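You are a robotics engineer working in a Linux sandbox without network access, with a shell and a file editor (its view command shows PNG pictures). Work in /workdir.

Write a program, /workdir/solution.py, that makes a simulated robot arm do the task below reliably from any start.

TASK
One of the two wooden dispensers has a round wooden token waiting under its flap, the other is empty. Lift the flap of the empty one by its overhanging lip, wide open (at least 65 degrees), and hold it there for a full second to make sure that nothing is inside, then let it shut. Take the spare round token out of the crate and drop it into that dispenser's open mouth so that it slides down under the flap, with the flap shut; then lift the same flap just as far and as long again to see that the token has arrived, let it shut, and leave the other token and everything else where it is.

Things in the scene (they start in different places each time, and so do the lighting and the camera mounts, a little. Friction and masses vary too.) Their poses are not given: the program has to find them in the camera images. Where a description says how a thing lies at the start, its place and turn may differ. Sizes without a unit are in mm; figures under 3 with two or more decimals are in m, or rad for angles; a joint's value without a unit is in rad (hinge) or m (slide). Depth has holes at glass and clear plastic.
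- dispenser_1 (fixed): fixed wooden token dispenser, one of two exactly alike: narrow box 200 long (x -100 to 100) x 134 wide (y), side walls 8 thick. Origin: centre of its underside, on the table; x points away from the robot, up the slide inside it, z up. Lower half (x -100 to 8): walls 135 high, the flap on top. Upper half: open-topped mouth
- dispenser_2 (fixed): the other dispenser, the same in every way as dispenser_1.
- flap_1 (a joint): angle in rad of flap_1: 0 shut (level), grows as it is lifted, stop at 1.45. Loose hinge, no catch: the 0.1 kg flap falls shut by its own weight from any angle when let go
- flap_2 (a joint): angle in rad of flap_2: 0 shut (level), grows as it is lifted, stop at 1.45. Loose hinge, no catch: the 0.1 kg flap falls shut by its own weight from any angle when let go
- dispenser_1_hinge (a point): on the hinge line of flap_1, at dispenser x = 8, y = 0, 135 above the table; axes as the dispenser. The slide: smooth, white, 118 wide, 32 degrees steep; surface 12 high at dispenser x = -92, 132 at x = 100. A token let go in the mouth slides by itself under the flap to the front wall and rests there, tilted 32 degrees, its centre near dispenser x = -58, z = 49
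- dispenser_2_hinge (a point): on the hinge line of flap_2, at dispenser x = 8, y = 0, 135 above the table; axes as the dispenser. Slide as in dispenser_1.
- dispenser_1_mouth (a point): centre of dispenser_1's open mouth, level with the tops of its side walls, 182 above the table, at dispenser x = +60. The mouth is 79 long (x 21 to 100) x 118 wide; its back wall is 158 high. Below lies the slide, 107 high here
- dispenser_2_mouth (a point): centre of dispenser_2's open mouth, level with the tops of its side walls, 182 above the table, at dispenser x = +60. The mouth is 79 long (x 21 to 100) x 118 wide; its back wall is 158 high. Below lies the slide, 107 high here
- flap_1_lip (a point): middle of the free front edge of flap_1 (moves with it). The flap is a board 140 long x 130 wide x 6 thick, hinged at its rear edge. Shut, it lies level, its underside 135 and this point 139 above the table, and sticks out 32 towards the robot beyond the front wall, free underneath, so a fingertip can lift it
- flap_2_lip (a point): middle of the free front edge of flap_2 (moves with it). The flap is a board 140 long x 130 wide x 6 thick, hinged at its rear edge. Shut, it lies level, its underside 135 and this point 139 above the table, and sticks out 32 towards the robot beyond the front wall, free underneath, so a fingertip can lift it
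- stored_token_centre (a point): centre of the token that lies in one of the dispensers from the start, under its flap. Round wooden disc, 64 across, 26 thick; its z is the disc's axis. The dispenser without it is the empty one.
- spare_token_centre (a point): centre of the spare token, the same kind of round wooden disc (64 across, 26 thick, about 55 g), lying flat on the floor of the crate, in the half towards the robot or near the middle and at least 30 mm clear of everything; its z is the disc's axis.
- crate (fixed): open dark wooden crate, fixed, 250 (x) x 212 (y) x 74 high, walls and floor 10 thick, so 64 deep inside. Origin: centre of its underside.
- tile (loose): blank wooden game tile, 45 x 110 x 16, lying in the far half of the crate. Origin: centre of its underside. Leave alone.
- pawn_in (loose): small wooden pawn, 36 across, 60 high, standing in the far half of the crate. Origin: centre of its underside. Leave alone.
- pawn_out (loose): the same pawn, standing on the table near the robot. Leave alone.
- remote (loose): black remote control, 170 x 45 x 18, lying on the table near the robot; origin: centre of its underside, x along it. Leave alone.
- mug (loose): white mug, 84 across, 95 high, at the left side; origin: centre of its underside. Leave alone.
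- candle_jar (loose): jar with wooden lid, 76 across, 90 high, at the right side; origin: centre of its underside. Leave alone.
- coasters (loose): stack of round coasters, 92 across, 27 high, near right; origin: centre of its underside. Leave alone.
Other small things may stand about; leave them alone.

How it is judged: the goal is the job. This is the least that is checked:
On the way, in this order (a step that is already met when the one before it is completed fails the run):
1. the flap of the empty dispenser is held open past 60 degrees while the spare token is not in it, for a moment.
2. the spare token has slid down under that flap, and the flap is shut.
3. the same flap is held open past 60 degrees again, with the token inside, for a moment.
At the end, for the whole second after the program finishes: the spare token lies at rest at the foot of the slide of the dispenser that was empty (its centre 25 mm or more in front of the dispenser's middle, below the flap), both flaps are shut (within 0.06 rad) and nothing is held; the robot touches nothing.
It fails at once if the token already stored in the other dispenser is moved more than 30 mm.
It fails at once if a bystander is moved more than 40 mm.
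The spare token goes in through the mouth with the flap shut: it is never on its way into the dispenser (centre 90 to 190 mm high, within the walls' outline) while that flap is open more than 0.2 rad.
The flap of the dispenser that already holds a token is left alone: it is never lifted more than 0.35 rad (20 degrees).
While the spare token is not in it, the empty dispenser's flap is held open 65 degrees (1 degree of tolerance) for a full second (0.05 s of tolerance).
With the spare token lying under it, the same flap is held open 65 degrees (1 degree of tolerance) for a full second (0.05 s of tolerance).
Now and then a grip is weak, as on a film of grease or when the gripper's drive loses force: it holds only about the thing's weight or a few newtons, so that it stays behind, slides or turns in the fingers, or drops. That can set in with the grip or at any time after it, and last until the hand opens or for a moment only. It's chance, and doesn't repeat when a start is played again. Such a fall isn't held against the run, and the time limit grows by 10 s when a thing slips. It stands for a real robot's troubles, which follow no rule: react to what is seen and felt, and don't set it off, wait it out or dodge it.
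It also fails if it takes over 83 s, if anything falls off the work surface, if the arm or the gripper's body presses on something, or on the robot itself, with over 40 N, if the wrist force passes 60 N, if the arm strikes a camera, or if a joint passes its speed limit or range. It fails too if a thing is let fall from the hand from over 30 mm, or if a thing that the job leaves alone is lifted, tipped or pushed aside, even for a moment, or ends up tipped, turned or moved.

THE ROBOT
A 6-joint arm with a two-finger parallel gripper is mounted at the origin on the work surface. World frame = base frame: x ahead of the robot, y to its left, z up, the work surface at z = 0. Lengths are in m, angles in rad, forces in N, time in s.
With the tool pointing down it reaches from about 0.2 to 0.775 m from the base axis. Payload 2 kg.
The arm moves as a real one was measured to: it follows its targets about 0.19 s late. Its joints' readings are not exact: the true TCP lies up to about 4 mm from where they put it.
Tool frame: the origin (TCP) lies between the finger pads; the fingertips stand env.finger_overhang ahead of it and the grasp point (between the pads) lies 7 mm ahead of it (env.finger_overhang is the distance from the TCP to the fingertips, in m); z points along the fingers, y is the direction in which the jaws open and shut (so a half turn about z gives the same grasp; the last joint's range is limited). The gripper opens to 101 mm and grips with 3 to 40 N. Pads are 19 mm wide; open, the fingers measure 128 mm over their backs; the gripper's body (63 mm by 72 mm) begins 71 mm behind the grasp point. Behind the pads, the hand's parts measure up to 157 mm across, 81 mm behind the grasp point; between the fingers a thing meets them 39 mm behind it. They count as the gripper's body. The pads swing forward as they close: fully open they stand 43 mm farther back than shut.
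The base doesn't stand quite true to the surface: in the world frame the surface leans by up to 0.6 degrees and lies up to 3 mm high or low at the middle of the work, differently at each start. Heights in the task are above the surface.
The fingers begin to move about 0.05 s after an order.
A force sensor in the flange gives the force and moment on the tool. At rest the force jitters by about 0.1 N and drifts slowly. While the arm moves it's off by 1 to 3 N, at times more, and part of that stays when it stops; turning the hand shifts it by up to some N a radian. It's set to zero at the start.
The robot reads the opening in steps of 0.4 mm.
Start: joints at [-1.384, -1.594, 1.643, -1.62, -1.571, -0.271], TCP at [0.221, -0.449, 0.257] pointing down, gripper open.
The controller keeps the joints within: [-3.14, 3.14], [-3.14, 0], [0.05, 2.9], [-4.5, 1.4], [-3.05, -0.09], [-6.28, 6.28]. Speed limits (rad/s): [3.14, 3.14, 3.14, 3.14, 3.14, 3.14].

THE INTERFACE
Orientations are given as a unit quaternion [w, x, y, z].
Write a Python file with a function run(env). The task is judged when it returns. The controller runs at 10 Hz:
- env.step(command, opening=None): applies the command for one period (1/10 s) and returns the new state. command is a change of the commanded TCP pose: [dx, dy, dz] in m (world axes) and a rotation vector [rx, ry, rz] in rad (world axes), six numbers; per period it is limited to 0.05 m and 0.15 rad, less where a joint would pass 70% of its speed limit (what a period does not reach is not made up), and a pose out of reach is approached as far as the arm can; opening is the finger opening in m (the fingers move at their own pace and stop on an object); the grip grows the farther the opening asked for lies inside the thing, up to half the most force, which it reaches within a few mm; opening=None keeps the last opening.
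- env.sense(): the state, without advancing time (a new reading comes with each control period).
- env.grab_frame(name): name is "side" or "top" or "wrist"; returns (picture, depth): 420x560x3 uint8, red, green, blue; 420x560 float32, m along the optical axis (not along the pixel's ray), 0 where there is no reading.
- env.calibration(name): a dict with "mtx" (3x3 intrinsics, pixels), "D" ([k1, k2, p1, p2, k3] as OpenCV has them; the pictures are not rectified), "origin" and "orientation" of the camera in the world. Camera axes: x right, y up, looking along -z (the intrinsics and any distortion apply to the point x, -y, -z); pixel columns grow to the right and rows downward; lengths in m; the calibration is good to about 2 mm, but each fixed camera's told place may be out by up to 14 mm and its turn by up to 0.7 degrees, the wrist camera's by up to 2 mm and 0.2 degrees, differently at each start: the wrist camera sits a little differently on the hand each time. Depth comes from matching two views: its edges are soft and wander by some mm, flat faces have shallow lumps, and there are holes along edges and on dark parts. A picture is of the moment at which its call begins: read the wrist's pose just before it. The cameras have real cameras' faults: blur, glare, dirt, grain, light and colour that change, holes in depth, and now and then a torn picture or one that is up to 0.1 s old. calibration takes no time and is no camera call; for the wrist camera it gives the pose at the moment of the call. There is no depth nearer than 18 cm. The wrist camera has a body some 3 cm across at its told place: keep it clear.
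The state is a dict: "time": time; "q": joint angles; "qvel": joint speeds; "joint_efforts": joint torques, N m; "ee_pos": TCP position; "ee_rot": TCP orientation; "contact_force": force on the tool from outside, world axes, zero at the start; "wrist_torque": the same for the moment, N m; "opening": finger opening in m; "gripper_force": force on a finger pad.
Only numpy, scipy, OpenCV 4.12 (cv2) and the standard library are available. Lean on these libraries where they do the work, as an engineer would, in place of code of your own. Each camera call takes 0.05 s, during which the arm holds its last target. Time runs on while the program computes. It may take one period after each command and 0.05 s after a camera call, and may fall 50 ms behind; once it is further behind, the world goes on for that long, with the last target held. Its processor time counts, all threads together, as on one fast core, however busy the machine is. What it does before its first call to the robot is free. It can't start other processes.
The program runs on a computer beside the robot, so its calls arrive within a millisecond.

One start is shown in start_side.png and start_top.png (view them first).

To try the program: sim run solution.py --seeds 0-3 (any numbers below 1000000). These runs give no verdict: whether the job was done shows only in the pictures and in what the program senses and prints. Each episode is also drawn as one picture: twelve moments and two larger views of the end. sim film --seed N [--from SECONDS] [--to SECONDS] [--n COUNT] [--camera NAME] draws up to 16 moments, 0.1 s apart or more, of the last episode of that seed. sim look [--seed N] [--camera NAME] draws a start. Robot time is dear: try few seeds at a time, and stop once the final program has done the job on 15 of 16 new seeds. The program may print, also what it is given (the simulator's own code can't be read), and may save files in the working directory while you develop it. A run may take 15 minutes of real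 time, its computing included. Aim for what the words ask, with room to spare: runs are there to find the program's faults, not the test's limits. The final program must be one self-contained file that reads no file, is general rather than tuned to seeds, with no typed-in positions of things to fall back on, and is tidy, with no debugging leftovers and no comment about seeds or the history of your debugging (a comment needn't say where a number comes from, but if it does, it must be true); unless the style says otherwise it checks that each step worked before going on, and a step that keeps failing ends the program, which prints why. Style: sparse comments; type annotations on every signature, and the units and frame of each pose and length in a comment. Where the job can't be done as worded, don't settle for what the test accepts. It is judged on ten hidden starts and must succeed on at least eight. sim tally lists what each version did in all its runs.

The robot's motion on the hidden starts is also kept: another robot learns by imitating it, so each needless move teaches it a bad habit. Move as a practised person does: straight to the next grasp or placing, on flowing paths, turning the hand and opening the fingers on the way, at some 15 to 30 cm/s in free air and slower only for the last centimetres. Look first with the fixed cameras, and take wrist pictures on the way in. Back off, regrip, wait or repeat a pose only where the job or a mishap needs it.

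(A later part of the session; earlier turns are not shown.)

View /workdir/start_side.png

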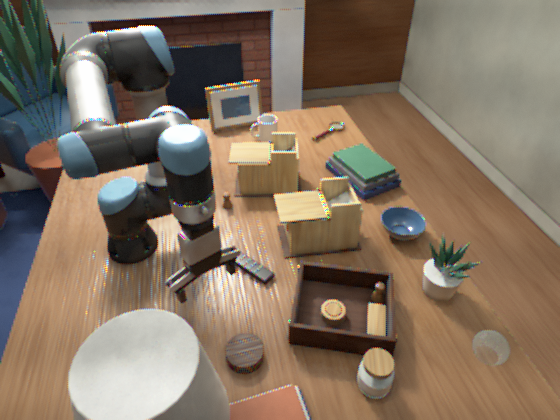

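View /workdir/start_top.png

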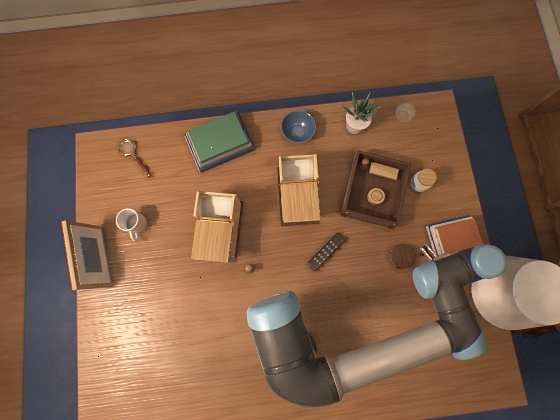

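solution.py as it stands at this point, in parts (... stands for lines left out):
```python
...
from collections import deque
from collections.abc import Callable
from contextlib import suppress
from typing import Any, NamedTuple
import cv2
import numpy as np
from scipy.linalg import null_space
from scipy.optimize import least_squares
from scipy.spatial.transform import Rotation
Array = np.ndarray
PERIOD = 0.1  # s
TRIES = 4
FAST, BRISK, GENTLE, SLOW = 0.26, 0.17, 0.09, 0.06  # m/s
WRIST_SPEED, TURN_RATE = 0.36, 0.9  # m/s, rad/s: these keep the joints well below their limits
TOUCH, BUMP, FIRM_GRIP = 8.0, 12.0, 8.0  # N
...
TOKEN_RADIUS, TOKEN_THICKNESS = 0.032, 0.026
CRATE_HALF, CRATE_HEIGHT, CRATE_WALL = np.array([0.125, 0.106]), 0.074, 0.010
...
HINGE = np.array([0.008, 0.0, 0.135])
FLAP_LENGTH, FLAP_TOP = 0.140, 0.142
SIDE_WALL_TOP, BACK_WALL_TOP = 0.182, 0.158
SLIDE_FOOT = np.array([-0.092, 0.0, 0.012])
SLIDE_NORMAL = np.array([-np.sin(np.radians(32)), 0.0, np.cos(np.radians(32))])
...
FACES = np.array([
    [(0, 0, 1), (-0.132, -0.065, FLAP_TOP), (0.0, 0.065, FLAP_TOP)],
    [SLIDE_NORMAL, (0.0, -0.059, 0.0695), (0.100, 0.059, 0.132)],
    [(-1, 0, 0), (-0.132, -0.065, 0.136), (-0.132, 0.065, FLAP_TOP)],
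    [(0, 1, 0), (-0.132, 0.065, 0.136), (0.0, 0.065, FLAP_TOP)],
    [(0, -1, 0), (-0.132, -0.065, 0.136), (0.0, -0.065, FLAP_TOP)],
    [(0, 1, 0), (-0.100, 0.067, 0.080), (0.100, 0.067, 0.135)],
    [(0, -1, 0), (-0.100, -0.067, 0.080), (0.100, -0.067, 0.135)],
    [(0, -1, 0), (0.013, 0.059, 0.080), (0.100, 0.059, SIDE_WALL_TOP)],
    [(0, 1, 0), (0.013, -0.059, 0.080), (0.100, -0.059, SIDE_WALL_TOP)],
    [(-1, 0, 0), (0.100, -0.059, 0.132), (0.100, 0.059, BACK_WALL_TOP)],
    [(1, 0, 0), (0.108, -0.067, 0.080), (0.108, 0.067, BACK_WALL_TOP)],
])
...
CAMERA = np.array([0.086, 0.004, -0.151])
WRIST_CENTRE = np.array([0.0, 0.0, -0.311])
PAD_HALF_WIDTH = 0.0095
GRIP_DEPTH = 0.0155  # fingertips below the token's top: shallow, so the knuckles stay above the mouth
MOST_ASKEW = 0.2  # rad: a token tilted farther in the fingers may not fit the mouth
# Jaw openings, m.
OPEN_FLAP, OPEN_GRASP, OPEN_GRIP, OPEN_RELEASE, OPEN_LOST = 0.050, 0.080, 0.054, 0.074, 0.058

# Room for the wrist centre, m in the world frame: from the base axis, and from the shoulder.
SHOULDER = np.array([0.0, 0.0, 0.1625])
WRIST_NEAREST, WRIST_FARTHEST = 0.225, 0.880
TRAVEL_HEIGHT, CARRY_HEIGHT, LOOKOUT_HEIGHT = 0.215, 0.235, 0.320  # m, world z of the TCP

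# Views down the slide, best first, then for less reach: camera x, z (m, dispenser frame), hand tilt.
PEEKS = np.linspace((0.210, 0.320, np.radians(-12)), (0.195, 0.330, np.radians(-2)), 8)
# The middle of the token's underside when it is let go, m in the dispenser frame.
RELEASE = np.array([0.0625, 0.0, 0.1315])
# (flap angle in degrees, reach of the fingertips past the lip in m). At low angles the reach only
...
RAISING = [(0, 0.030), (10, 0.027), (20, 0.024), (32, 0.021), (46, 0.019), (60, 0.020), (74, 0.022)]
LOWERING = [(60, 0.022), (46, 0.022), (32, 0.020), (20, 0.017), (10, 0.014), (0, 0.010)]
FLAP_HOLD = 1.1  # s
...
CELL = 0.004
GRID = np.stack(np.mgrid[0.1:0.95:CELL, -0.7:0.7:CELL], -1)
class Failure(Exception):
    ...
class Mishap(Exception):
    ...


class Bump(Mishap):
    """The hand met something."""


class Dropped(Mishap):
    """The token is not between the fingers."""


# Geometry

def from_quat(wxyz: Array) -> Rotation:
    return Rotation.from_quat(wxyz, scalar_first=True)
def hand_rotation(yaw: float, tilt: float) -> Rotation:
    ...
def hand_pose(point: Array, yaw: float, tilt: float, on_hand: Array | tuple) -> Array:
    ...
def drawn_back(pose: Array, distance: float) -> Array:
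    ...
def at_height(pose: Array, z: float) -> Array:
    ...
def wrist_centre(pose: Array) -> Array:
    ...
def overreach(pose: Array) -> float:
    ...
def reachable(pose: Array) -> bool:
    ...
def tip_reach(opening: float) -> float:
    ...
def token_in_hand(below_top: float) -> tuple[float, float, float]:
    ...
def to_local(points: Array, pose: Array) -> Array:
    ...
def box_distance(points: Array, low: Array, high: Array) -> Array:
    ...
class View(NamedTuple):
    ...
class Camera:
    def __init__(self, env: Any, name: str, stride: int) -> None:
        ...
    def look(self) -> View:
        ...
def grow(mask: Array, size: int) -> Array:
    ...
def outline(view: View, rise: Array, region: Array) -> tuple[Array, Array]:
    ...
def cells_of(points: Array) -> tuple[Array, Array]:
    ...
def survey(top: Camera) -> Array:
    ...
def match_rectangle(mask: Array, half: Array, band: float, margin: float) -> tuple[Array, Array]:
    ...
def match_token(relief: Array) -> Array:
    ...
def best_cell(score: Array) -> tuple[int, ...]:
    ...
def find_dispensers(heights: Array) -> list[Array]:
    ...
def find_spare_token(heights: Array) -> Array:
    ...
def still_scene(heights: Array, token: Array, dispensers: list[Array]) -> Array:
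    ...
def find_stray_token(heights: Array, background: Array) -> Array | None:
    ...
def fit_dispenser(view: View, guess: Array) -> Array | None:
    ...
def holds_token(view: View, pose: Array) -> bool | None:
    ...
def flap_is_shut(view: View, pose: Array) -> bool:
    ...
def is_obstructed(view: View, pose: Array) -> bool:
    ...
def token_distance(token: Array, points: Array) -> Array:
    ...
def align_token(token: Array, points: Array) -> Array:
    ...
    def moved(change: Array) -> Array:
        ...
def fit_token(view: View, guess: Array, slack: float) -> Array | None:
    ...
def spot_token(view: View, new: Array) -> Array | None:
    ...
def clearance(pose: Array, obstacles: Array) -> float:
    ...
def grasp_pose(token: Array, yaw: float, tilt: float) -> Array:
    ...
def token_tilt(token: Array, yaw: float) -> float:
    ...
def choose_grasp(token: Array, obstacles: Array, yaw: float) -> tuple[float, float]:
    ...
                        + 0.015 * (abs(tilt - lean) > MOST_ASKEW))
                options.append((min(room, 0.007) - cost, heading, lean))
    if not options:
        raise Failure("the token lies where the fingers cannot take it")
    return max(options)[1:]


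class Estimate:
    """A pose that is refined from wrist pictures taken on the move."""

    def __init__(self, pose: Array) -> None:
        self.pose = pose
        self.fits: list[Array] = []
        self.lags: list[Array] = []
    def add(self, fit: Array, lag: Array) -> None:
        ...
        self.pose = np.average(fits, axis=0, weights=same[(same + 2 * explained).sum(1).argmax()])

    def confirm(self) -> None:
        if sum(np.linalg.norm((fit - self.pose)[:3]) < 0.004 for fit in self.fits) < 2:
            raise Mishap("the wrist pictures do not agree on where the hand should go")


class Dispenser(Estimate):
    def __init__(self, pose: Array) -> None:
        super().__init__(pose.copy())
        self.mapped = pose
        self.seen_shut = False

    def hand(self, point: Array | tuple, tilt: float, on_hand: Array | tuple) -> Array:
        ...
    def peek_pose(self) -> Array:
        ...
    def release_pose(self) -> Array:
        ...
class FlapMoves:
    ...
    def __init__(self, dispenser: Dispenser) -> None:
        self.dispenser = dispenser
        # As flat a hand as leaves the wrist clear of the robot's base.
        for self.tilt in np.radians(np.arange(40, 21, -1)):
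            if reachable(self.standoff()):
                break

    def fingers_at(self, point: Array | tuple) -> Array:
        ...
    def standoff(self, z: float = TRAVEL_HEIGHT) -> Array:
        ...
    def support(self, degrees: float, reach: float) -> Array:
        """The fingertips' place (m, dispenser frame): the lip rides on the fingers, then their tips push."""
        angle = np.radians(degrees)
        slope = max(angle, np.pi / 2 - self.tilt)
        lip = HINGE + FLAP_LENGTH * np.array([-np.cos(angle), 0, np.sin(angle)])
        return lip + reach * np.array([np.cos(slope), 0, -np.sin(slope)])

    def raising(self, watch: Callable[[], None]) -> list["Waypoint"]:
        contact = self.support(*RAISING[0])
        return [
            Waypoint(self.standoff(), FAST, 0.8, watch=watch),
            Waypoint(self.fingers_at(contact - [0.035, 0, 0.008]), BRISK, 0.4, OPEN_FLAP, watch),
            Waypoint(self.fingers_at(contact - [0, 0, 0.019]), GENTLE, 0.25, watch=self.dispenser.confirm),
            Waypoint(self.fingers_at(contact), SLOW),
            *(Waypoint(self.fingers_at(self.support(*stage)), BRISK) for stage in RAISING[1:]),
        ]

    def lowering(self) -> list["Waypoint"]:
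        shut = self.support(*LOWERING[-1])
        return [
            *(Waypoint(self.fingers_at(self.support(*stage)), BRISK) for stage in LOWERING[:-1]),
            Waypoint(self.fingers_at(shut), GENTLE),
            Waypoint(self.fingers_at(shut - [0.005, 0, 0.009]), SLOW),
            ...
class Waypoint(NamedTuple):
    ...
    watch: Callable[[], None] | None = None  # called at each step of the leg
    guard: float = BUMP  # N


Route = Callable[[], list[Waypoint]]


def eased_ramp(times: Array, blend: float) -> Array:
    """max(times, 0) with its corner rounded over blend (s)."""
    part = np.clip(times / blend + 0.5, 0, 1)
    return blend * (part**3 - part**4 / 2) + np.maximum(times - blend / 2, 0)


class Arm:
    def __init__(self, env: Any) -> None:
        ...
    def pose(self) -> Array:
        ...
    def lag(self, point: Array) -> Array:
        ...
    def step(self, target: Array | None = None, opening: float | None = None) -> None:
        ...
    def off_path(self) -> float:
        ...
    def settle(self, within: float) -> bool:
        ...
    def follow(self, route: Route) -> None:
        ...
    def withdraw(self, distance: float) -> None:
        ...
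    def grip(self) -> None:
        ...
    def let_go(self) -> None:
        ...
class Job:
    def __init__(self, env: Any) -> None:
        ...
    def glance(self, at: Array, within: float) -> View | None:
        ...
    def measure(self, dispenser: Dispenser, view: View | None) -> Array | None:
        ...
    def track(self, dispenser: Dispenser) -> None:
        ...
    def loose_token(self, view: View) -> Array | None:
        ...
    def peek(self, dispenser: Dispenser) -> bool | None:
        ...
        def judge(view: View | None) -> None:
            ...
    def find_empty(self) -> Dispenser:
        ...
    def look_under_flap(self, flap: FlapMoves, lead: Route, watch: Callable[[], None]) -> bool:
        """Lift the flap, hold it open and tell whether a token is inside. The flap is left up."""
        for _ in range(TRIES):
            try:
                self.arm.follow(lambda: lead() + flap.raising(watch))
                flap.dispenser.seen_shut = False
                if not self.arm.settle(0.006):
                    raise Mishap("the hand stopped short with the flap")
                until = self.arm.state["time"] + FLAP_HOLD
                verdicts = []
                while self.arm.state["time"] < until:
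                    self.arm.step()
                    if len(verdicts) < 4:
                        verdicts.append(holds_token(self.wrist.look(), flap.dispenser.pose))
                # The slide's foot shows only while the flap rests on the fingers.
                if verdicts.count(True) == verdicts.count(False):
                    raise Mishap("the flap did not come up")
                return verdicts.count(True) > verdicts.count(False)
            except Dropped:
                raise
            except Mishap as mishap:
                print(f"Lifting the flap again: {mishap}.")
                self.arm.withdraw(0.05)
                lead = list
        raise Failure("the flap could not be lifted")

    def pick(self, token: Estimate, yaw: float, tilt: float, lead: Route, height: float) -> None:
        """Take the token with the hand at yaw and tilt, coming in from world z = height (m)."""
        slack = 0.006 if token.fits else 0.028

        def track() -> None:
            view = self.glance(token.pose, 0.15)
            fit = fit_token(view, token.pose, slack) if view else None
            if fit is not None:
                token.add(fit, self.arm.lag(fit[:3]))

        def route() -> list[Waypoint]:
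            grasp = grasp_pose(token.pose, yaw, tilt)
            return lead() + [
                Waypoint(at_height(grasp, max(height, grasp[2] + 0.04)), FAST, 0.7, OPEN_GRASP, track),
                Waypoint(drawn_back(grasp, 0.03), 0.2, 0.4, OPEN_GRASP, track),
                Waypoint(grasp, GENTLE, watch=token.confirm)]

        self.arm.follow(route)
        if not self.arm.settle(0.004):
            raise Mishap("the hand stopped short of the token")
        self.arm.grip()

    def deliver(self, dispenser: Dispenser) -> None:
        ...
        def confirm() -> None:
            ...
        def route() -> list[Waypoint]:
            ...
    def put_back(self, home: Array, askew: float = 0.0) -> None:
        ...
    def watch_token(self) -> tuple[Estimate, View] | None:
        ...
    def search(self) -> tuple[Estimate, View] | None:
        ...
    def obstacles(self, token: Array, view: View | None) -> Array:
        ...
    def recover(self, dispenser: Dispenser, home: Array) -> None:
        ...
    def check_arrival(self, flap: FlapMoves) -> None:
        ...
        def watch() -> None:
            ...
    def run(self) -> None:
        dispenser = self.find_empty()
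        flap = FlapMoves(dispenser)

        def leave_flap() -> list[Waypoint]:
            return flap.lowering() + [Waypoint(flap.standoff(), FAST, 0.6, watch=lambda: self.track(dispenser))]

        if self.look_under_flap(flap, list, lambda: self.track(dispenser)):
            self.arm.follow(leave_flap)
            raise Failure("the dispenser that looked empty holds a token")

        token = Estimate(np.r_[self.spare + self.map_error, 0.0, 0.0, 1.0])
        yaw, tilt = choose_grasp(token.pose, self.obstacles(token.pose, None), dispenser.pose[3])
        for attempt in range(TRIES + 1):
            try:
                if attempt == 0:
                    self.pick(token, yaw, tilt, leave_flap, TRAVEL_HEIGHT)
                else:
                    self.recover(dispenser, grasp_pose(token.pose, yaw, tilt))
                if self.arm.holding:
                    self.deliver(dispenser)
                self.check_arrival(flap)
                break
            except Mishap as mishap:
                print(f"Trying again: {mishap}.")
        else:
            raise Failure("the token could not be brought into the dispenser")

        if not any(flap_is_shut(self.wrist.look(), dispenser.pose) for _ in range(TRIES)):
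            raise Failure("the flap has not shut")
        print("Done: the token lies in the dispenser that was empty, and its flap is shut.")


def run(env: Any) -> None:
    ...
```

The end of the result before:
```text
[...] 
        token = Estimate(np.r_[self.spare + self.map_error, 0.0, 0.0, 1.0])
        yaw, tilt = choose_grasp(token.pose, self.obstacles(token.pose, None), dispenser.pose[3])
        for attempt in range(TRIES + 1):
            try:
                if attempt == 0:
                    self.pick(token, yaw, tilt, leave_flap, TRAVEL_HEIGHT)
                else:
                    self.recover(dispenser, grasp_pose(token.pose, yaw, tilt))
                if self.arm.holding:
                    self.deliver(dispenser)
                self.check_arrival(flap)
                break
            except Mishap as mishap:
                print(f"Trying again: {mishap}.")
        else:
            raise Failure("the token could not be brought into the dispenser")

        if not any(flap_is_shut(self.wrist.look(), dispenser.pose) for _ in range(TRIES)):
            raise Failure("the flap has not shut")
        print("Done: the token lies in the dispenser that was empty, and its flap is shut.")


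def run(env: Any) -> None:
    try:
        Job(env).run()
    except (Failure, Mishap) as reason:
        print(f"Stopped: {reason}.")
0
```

```bash
cd /workdir; python3 - <<'E'
s=open('solution.py').read()
def rep(a,b):
    global s
    assert s.count(a)==1,(s.count(a),a)
    s=s.replace(a,b)
a=s.index("class Dispenser(Estimate):"); b=s.index("# Motion\n")
block=s[a:b]; s=s[:a]+s[b:]
rep("# The job\n\n","# The job\n\n"+block.replace('"Waypoint"','Waypoint'))
rep("""        for self.tilt in np.radians(np.arange(40, 21, -1)):
            if reachable(self.standoff()):
                break
""","""        self.tilt = np.radians(40)
        while self.tilt > np.radians(23) and not reachable(self.standoff()):
            self.tilt -= np.radians(1)
""")
rep("""def eased_ramp(""","""def no_lead() -> list[Waypoint]:
    return []


def eased_ramp(""")
rep("lead = list\n","lead = no_lead\n")
rep("look_under_flap(flap, list,","look_under_flap(flap, no_lead,")
rep('''        """Lift the flap, hold it open and tell whether a token is inside. The flap is left up."""''',
'''        """Come by way of lead, lift the flap, hold it and tell whether a token is inside. The flap stays up."""''')
rep('''        """Take the token with the hand at yaw and tilt, coming in from world z = height (m)."""''',
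'''        """Come by way of lead and world z = height (m), and take the token with the hand at yaw and tilt."""''')
rep("class Estimate:","# Combining pictures\n\nclass Estimate:")
rep("# Room for the wrist centre, m in the world frame: from the base axis, and from the shoulder.\nSHOULDER = np.array([0.0, 0.0, 0.1625])\nWRIST_NEAREST, WRIST_FARTHEST = 0.225, 0.880\n",
"# Arm, m in the world frame.\nSHOULDER = np.array([0.0, 0.0, 0.1625])\nWRIST_NEAREST, WRIST_FARTHEST = 0.225, 0.880  # wrist centre from the base axis, and from the shoulder\n")
rep('    """The token is not between the fingers."""','    """The token is neither in the fingers nor at the foot of the slide."""')
open('solution.py','w').write(s)
E
sed -n 318,345p solution.py; sed -n '/^def spot_token/,/^class Job/p' solution.py; sim run solution.py --seeds 100-103
```

```text
    level = near & (view.normals[..., 2] > 0.95)
    flap = level & (np.abs(local - [-0.06, 0, FLAP_TOP]) < [0.06, 0.06, 0.025]).all(-1)
    samples = []
    for mask, most in ((level, 200), (near & ~level, 700)):
        every = mask.sum() // most + 1
        samples.append((view.points[mask][::every], view.normals[mask][::every]))
    if flap.sum() > 200:
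        samples.append(outline(view, local[..., 2] - np.median(local[flap, 2]), local[..., 0] < -0.015))
    points, normals = (np.vstack(part) for part in zip(*samples))

    pose = guess.copy()
    for gate in (0.04, 0.03, 0.015, 0.008, 0.004, 0.003):
        local = to_local(points, pose)
        off_plane = local @ FACES[:, 0].T - (FACES[:, 0] * FACES[:, 1]).sum(1)
        distance = np.maximum(box_distance(local[:, None], FACES[:, 1], FACES[:, 2]), np.abs(off_plane))
        distance[to_local(normals, pose * [0, 0, 0, 1]) @ FACES[:, 0].T < 0.92] = np.inf
        used = distance.min(1) < gate
        face = distance[used].argmin(1)
        jacobian = np.c_[FACES[face, 0], np.cross(local[used], FACES[face, 0])[:, 2]]
        information = jacobian.T @ jacobian + np.diag([1, 1, 1, 0.01])
        change = np.linalg.solve(information, jacobian.T @ off_plane[used, face])
        pose += np.r_[Rotation.from_euler("z", pose[3]).apply(change[:3]), change[3]]
    pinned = (np.diag(np.linalg.inv(information)) < [0.04, 0.04, 0.04, 12]).all()
    return pose if pinned else None


def holds_token(view: View, pose: Array) -> bool | None:
    """Whether a token lies at the foot of the dispenser at pose; None if the view can't tell."""
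def spot_token(view: View, new: Array) -> Array | None:
    """The token pose among the pixels that are marked as new to the scene."""
    _, labels, stats, _ = cv2.connectedComponentsWithStats(new.astype(np.uint8))
    for label in 1 + np.argsort(-stats[1:, cv2.CC_STAT_AREA])[:3]:
        points, normals = view.points[labels == label], view.normals[labels == label]
        if len(points) < 60 or np.ptp(points, axis=0).max() > 2.6 * TOKEN_RADIUS:
            continue
        centre = np.mean(points - normals * TOKEN_THICKNESS / 2, axis=0)
        # The axis is the commonest normal if a face shows most, and the rarest if the rim does.
        for axis in np.linalg.eigh(normals.T @ normals)[1].T[::-1]:
            guess = align_token(np.r_[centre, np.copysign(1, axis[2]) * axis], points[::len(points) // 300 + 1])
            token = fit_token(view, guess, 0.005)
            if token is not None and np.mean(np.abs(token_distance(token, points)) < 0.003) > 0.8:
                return token
    return None


def clearance(pose: Array, obstacles: Array) -> float:
    """The least gap (m) between world points and the open hand coming in along its fingers to pose."""
    local = hand_rotation(*pose[3:]).inv().apply(obstacles - pose[:3])
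    local[:, 1] = np.abs(local[:, 1])
    jaw, tip = OPEN_GRASP / 2, tip_reach(2 * TOKEN_RADIUS)
    boxes = np.array([
        [(-0.010, TOKEN_RADIUS, -1), (0.010, jaw + 0.0135, tip)],  # fingers
        [(-0.011, 0, -1), (0.011, jaw + 0.028, tip - 0.048)],  # knuckles
        [(-0.032, 0, -1), (0.032, 0.040, -0.064)],  # body
        [(0, 0, -1), CAMERA + 0.02],  # camera
    ])
    return float(box_distance(local[:, None], boxes[:, 0], boxes[:, 1]).min(initial=1.0))


def grasp_pose(token: Array, yaw: float, tilt: float) -> Array:
    return hand_pose(token[:3], yaw, tilt, token_in_hand(TOKEN_THICKNESS / 2))


def token_tilt(token: Array, yaw: float) -> float:
    """The hand tilt that points the fingers along the token's axis."""
    return float(np.arctan2(-token[3:5] @ [np.cos(yaw), np.sin(yaw)], token[5]))


def choose_grasp(token: Array, obstacles: Array, yaw: float) -> tuple[float, float]:
    """The hand yaw, near the given one, and tilt that take the token by its rim clear of the world points."""
    options = []
    for heading in yaw + np.radians(np.arange(-90, 91, 5)):
        skew = abs(token[3:5] @ [-np.sin(heading), np.cos(heading)])
        tilt = token_tilt(token, heading)
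        for lean in (0.0, -0.3, 0.3) + ((tilt,) if 0.15 < abs(tilt) < 0.7 else ()):
            pose = grasp_pose(token, heading, lean)
            room = clearance(pose, obstacles)
            if skew < 0.3 and room > 0.001 and reachable(pose) and reachable(at_height(pose, TRAVEL_HEIGHT)):
                cost = (0.005 * abs(heading - yaw) + 0.003 * abs(lean) + 0.03 * max(skew - 0.05, 0)
                        + 0.015 * (abs(tilt - lean) > MOST_ASKEW))
                options.append((min(room, 0.007) - cost, heading, lean))
    if not options:
        raise Failure("the token lies where the fingers cannot take it")
    return max(options)[1:]


# Combining pictures

class Estimate:
    """A pose that is refined from wrist pictures taken on the move."""

    def __init__(self, pose: Array) -> None:
        self.pose = pose
        self.fits: list[Array] = []
        self.lags: list[Array] = []

    def add(self, fit: Array, lag: Array) -> None:
        """Take in a fit. If its picture was late, the true place is up to lag (m, world frame) from it."""
        self.fits.insert(0, fit)
        self.lags.insert(0, lag)
        fits, lags = np.array(self.fits), np.array(self.lags)
        gaps = fits[:, None, :3] - fits[:, :3]
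        late = np.clip((gaps * lags).sum(-1) / ((lags**2).sum(-1) + 1e-9), 0, 1)
        recent = 0.8 ** np.arange(len(fits))
        same = recent * np.exp(-(gaps**2).sum(-1) / 0.002**2)
        explained = recent * np.exp(-((gaps - late[..., None] * lags) ** 2).sum(-1) / 0.003**2)
        self.pose = np.average(fits, axis=0, weights=same[(same + 2 * explained).sum(1).argmax()])

    def confirm(self) -> None:
        if sum(np.linalg.norm((fit - self.pose)[:3]) < 0.004 for fit in self.fits) < 2:
            raise Mishap("the wrist pictures do not agree on where the hand should go")


# Motion

class Waypoint(NamedTuple):
    """A hand pose, and how the leg that leads to it is run."""

    pose: Array
    speed: float  # m/s
    blend: float = 0.3  # s taken to round the corner at the pose, or to stop there
    opening: float | None = None  # m
    watch: Callable[[], None] | None = None  # called at each step of the leg
    guard: float = BUMP  # N


Route = Callable[[], list[Waypoint]]


def no_lead() -> list[Waypoint]:
    return []


def eased_ramp(times: Array, blend: float) -> Array:
    """max(times, 0) with its corner rounded over blend (s)."""
    part = np.clip(times / blend + 0.5, 0, 1)
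    return blend * (part**3 - part**4 / 2) + np.maximum(times - blend / 2, 0)


class Arm:
    def __init__(self, env: Any) -> None:
        self.env = env
        self.state = self.before = env.sense()
        self.target = self.pose()
        self.trail = deque([self.target[:3]] * 5, maxlen=5)  # the last TCP targets, m in the world frame
        self.holding = False

    def pose(self) -> Array:
        yaw, pitch, _ = from_quat(self.state["ee_rot"]).as_euler("ZYX")
        return np.r_[self.state["ee_pos"], yaw, -pitch]

    def lag(self, point: Array) -> Array:
        """Where a world point (m) fixed to the hand was a period ago, less where it is now."""
        turn = from_quat(self.before["ee_rot"]) * from_quat(self.state["ee_rot"]).inv()
        return self.before["ee_pos"] + turn.apply(point - self.state["ee_pos"]) - point

    def step(self, target: Array | None = None, opening: float | None = None) -> None:
        target = self.target if target is None else target
        turn = hand_rotation(*target[3:]) * hand_rotation(*self.target[3:]).inv()
        self.before = self.state
        self.state = self.env.step(np.r_[target[:3] - self.target[:3], turn.as_rotvec()], opening)
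        self.target = target
        self.trail.append(target[:3])
        if self.holding and self.state["opening"] < OPEN_LOST:
            self.holding = False
            raise Dropped("the token slipped from the fingers")

    def off_path(self) -> float:
        """How far (m) the TCP is from the line through its last targets."""
        trail = np.array(self.trail)
        return float(np.linalg.norm(np.linspace(trail[:-1], trail[1:], 15) - self.state["ee_pos"], axis=-1).min())

    def settle(self, within: float) -> bool:
        """Wait until the TCP is within a distance (m) of its target; False if it stops short."""
        for _ in range(10):
            if np.linalg.norm(self.state["ee_pos"] - self.target[:3]) < within:
                return True
            self.step()
        self.target = self.pose()
        self.trail.extend([self.target[:3]] * 5)
        return False

    def follow(self, route: Route) -> None:
        """Run through the waypoints without stopping.

        The route is read again at each step, so that it bends to what the camera finds on the way.
        """
        legs = route()
        poses = np.array([self.target] + [leg.pose for leg in legs])
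        moves, wrist_moves = np.diff(poses, axis=0), np.diff([wrist_centre(pose) for pose in poses], axis=0)
        durations = np.max([np.linalg.norm(moves[:, :3], axis=1) / [leg.speed for leg in legs],
                            np.linalg.norm(moves[:, 3:], axis=1) / TURN_RATE,
                            np.linalg.norm(wrist_moves, axis=1) / WRIST_SPEED,
                            np.full(len(legs), PERIOD)], axis=0)
        blends = [0.4] + [leg.blend for leg in legs]
        corners = blends[0] / 2 + np.r_[0, np.cumsum(durations)]
        times = np.arange(PERIOD, corners[-1] + blends[-1] / 2 + PERIOD / 2, PERIOD)
        ramps = np.array([eased_ramp(times - corner, blend) for corner, blend in zip(corners, blends)])
        progress = np.clip(-np.diff(ramps, axis=0).T / durations, 0, 1)
        progress[-1] = 1
        zero = self.state["contact_force"]
        for time, done in zip(times, progress):
            leg = legs[np.searchsorted(corners[1:-1], time)]
            poses[1:] += 0.4 * (np.array([waypoint.pose for waypoint in route()]) - poses[1:])
            self.step(poses[0] + done @ np.diff(poses, axis=0), leg.opening)
            force = self.state["contact_force"] - zero
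            if np.linalg.norm(force) > leg.guard:
                self.step(self.pose())
                raise Bump("the hand met something")
            if self.off_path() > 0.008:
                self.settle(0.001)
                raise Mishap("the arm has left its path")
            # The sensor's zero wanders as the hand turns.
            zero = zero + 0.25 * force
            if leg.watch:
                leg.watch()

    def withdraw(self, distance: float) -> None:
        """Back out along the fingers by distance (m)."""
        goal = drawn_back(self.target, distance)
        self.follow(lambda: [Waypoint(goal, BRISK, guard=4 * BUMP)])

    def grip(self) -> None:
        for _ in range(TRIES):
            for _ in range(5):
                self.step(opening=OPEN_GRIP)
                if self.state["opening"] < OPEN_LOST:
                    raise Dropped("the fingers closed on nothing")
                if self.state["gripper_force"] > FIRM_GRIP and self.state["opening"] < 2 * TOKEN_RADIUS + 0.003:
                    self.holding = True
                    return
            print("The grip feels weak; gripping again.")
            for _ in range(3):
                self.step(opening=OPEN_GRASP)
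        raise Mishap("the grip stays weak")

    def let_go(self) -> None:
        self.holding = False
        self.step(opening=OPEN_RELEASE)


# The job

class Dispenser(Estimate):
    def __init__(self, pose: Array) -> None:
        super().__init__(pose.copy())
        self.mapped = pose
        self.seen_shut = False

    def hand(self, point: Array | tuple, tilt: float, on_hand: Array | tuple) -> Array:
        """The hand pose that puts on_hand (m, tool frame) at point (m, dispenser frame)."""
        world = self.pose[:3] + Rotation.from_euler("z", self.pose[3]).apply(point)
        return hand_pose(world, self.pose[3], tilt, on_hand)

    def peek_pose(self) -> Array:
        return min((self.hand((x, 0, z), tilt, CAMERA) for x, z, tilt in PEEKS), key=overreach)

    def release_pose(self) -> Array:
        return self.hand(RELEASE, 0.0, token_in_hand(TOKEN_THICKNESS))


class FlapMoves:
    """The hand's ways under a dispenser's lip, up with the flap and down again."""

    def __init__(self, dispenser: Dispenser) -> None:
        self.dispenser = dispenser
        # As flat a hand as leaves the wrist clear of the robot's base.
        self.tilt = np.radians(40)
        while self.tilt > np.radians(23) and not reachable(self.standoff()):
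            self.tilt -= np.radians(1)

    def fingers_at(self, point: Array | tuple) -> Array:
        """The hand pose with the fingertips' upper edge at point (m, dispenser frame)."""
        return self.dispenser.hand(point, self.tilt, (PAD_HALF_WIDTH, 0, tip_reach(OPEN_FLAP)))

    def standoff(self, z: float = TRAVEL_HEIGHT) -> Array:
        """The hand pose with the fingertips in front of the lip at dispenser z (m)."""
        return self.fingers_at((-0.160, 0, z))

    def support(self, degrees: float, reach: float) -> Array:
        """The fingertips' place (m, dispenser frame): the lip rides on the fingers, then their tips push."""
        angle = np.radians(degrees)
        slope = max(angle, np.pi / 2 - self.tilt)
        lip = HINGE + FLAP_LENGTH * np.array([-np.cos(angle), 0, np.sin(angle)])
        return lip + reach * np.array([np.cos(slope), 0, -np.sin(slope)])

    def raising(self, watch: Callable[[], None]) -> list[Waypoint]:
        contact = self.support(*RAISING[0])
        return [
            Waypoint(self.standoff(), FAST, 0.8, watch=watch),
            Waypoint(self.fingers_at(contact - [0.035, 0, 0.008]), BRISK, 0.4, OPEN_FLAP, watch),
            Waypoint(self.fingers_at(contact - [0, 0, 0.019]), GENTLE, 0.25, watch=self.dispenser.confirm),
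            Waypoint(self.fingers_at(contact), SLOW),
            *(Waypoint(self.fingers_at(self.support(*stage)), BRISK) for stage in RAISING[1:]),
        ]

    def lowering(self) -> list[Waypoint]:
        shut = self.support(*LOWERING[-1])
        return [
            *(Waypoint(self.fingers_at(self.support(*stage)), BRISK) for stage in LOWERING[:-1]),
            Waypoint(self.fingers_at(shut), GENTLE),
            Waypoint(self.fingers_at(shut - [0.005, 0, 0.009]), SLOW),
            Waypoint(self.standoff(0.122), 0.12, 0.4),
        ]


class Job:
seed 100: ran (28.44 s, 0.44 s of it while the program computed)
  peaks (forces smoothed over 0.04 s; joint_speed as a share of its limit): {'wrist_N': 7.43, 'joint_speed': 0.34}
  printed:
    Done: the token lies in the dispenser that was empty, and its flap is shut.
seed 101: ran (29.74 s, 0.39 s of it while the program computed)
  peaks (forces smoothed over 0.04 s; joint_speed as a share of its limit): {'wrist_N': 6.6, 'joint_speed': 0.43}
  printed:
    Done: the token lies in the dispenser that was empty, and its flap is shut.
seed 102: ran (29.53 s, 0.48 s of it while the program computed)
  peaks (forces smoothed over 0.04 s; joint_speed as a share of its limit): {'wrist_N': 7.74, 'joint_speed': 0.43}
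  printed:
    Done: the token lies in the dispenser that was empty, and its flap is shut.
seed 103: ran (29.5 s, 0.45 s of it while the program computed)
  peaks (forces smoothed over 0.04 s; joint_speed as a share of its limit): {'wrist_N': 6.61, 'joint_speed': 0.38}
  printed:
    Done: the token lies in the dispenser that was empty, and its flap is shut.
seed 100 drawn, picture: /workdir/pics/film_52_100.png
seed 101 drawn, picture: /workdir/pics/film_52_101.png
seed 102 drawn, picture: /workdir/pics/film_52_102.png
seed 103 drawn, picture: /workdir/pics/film_52_103.png
4 run
```

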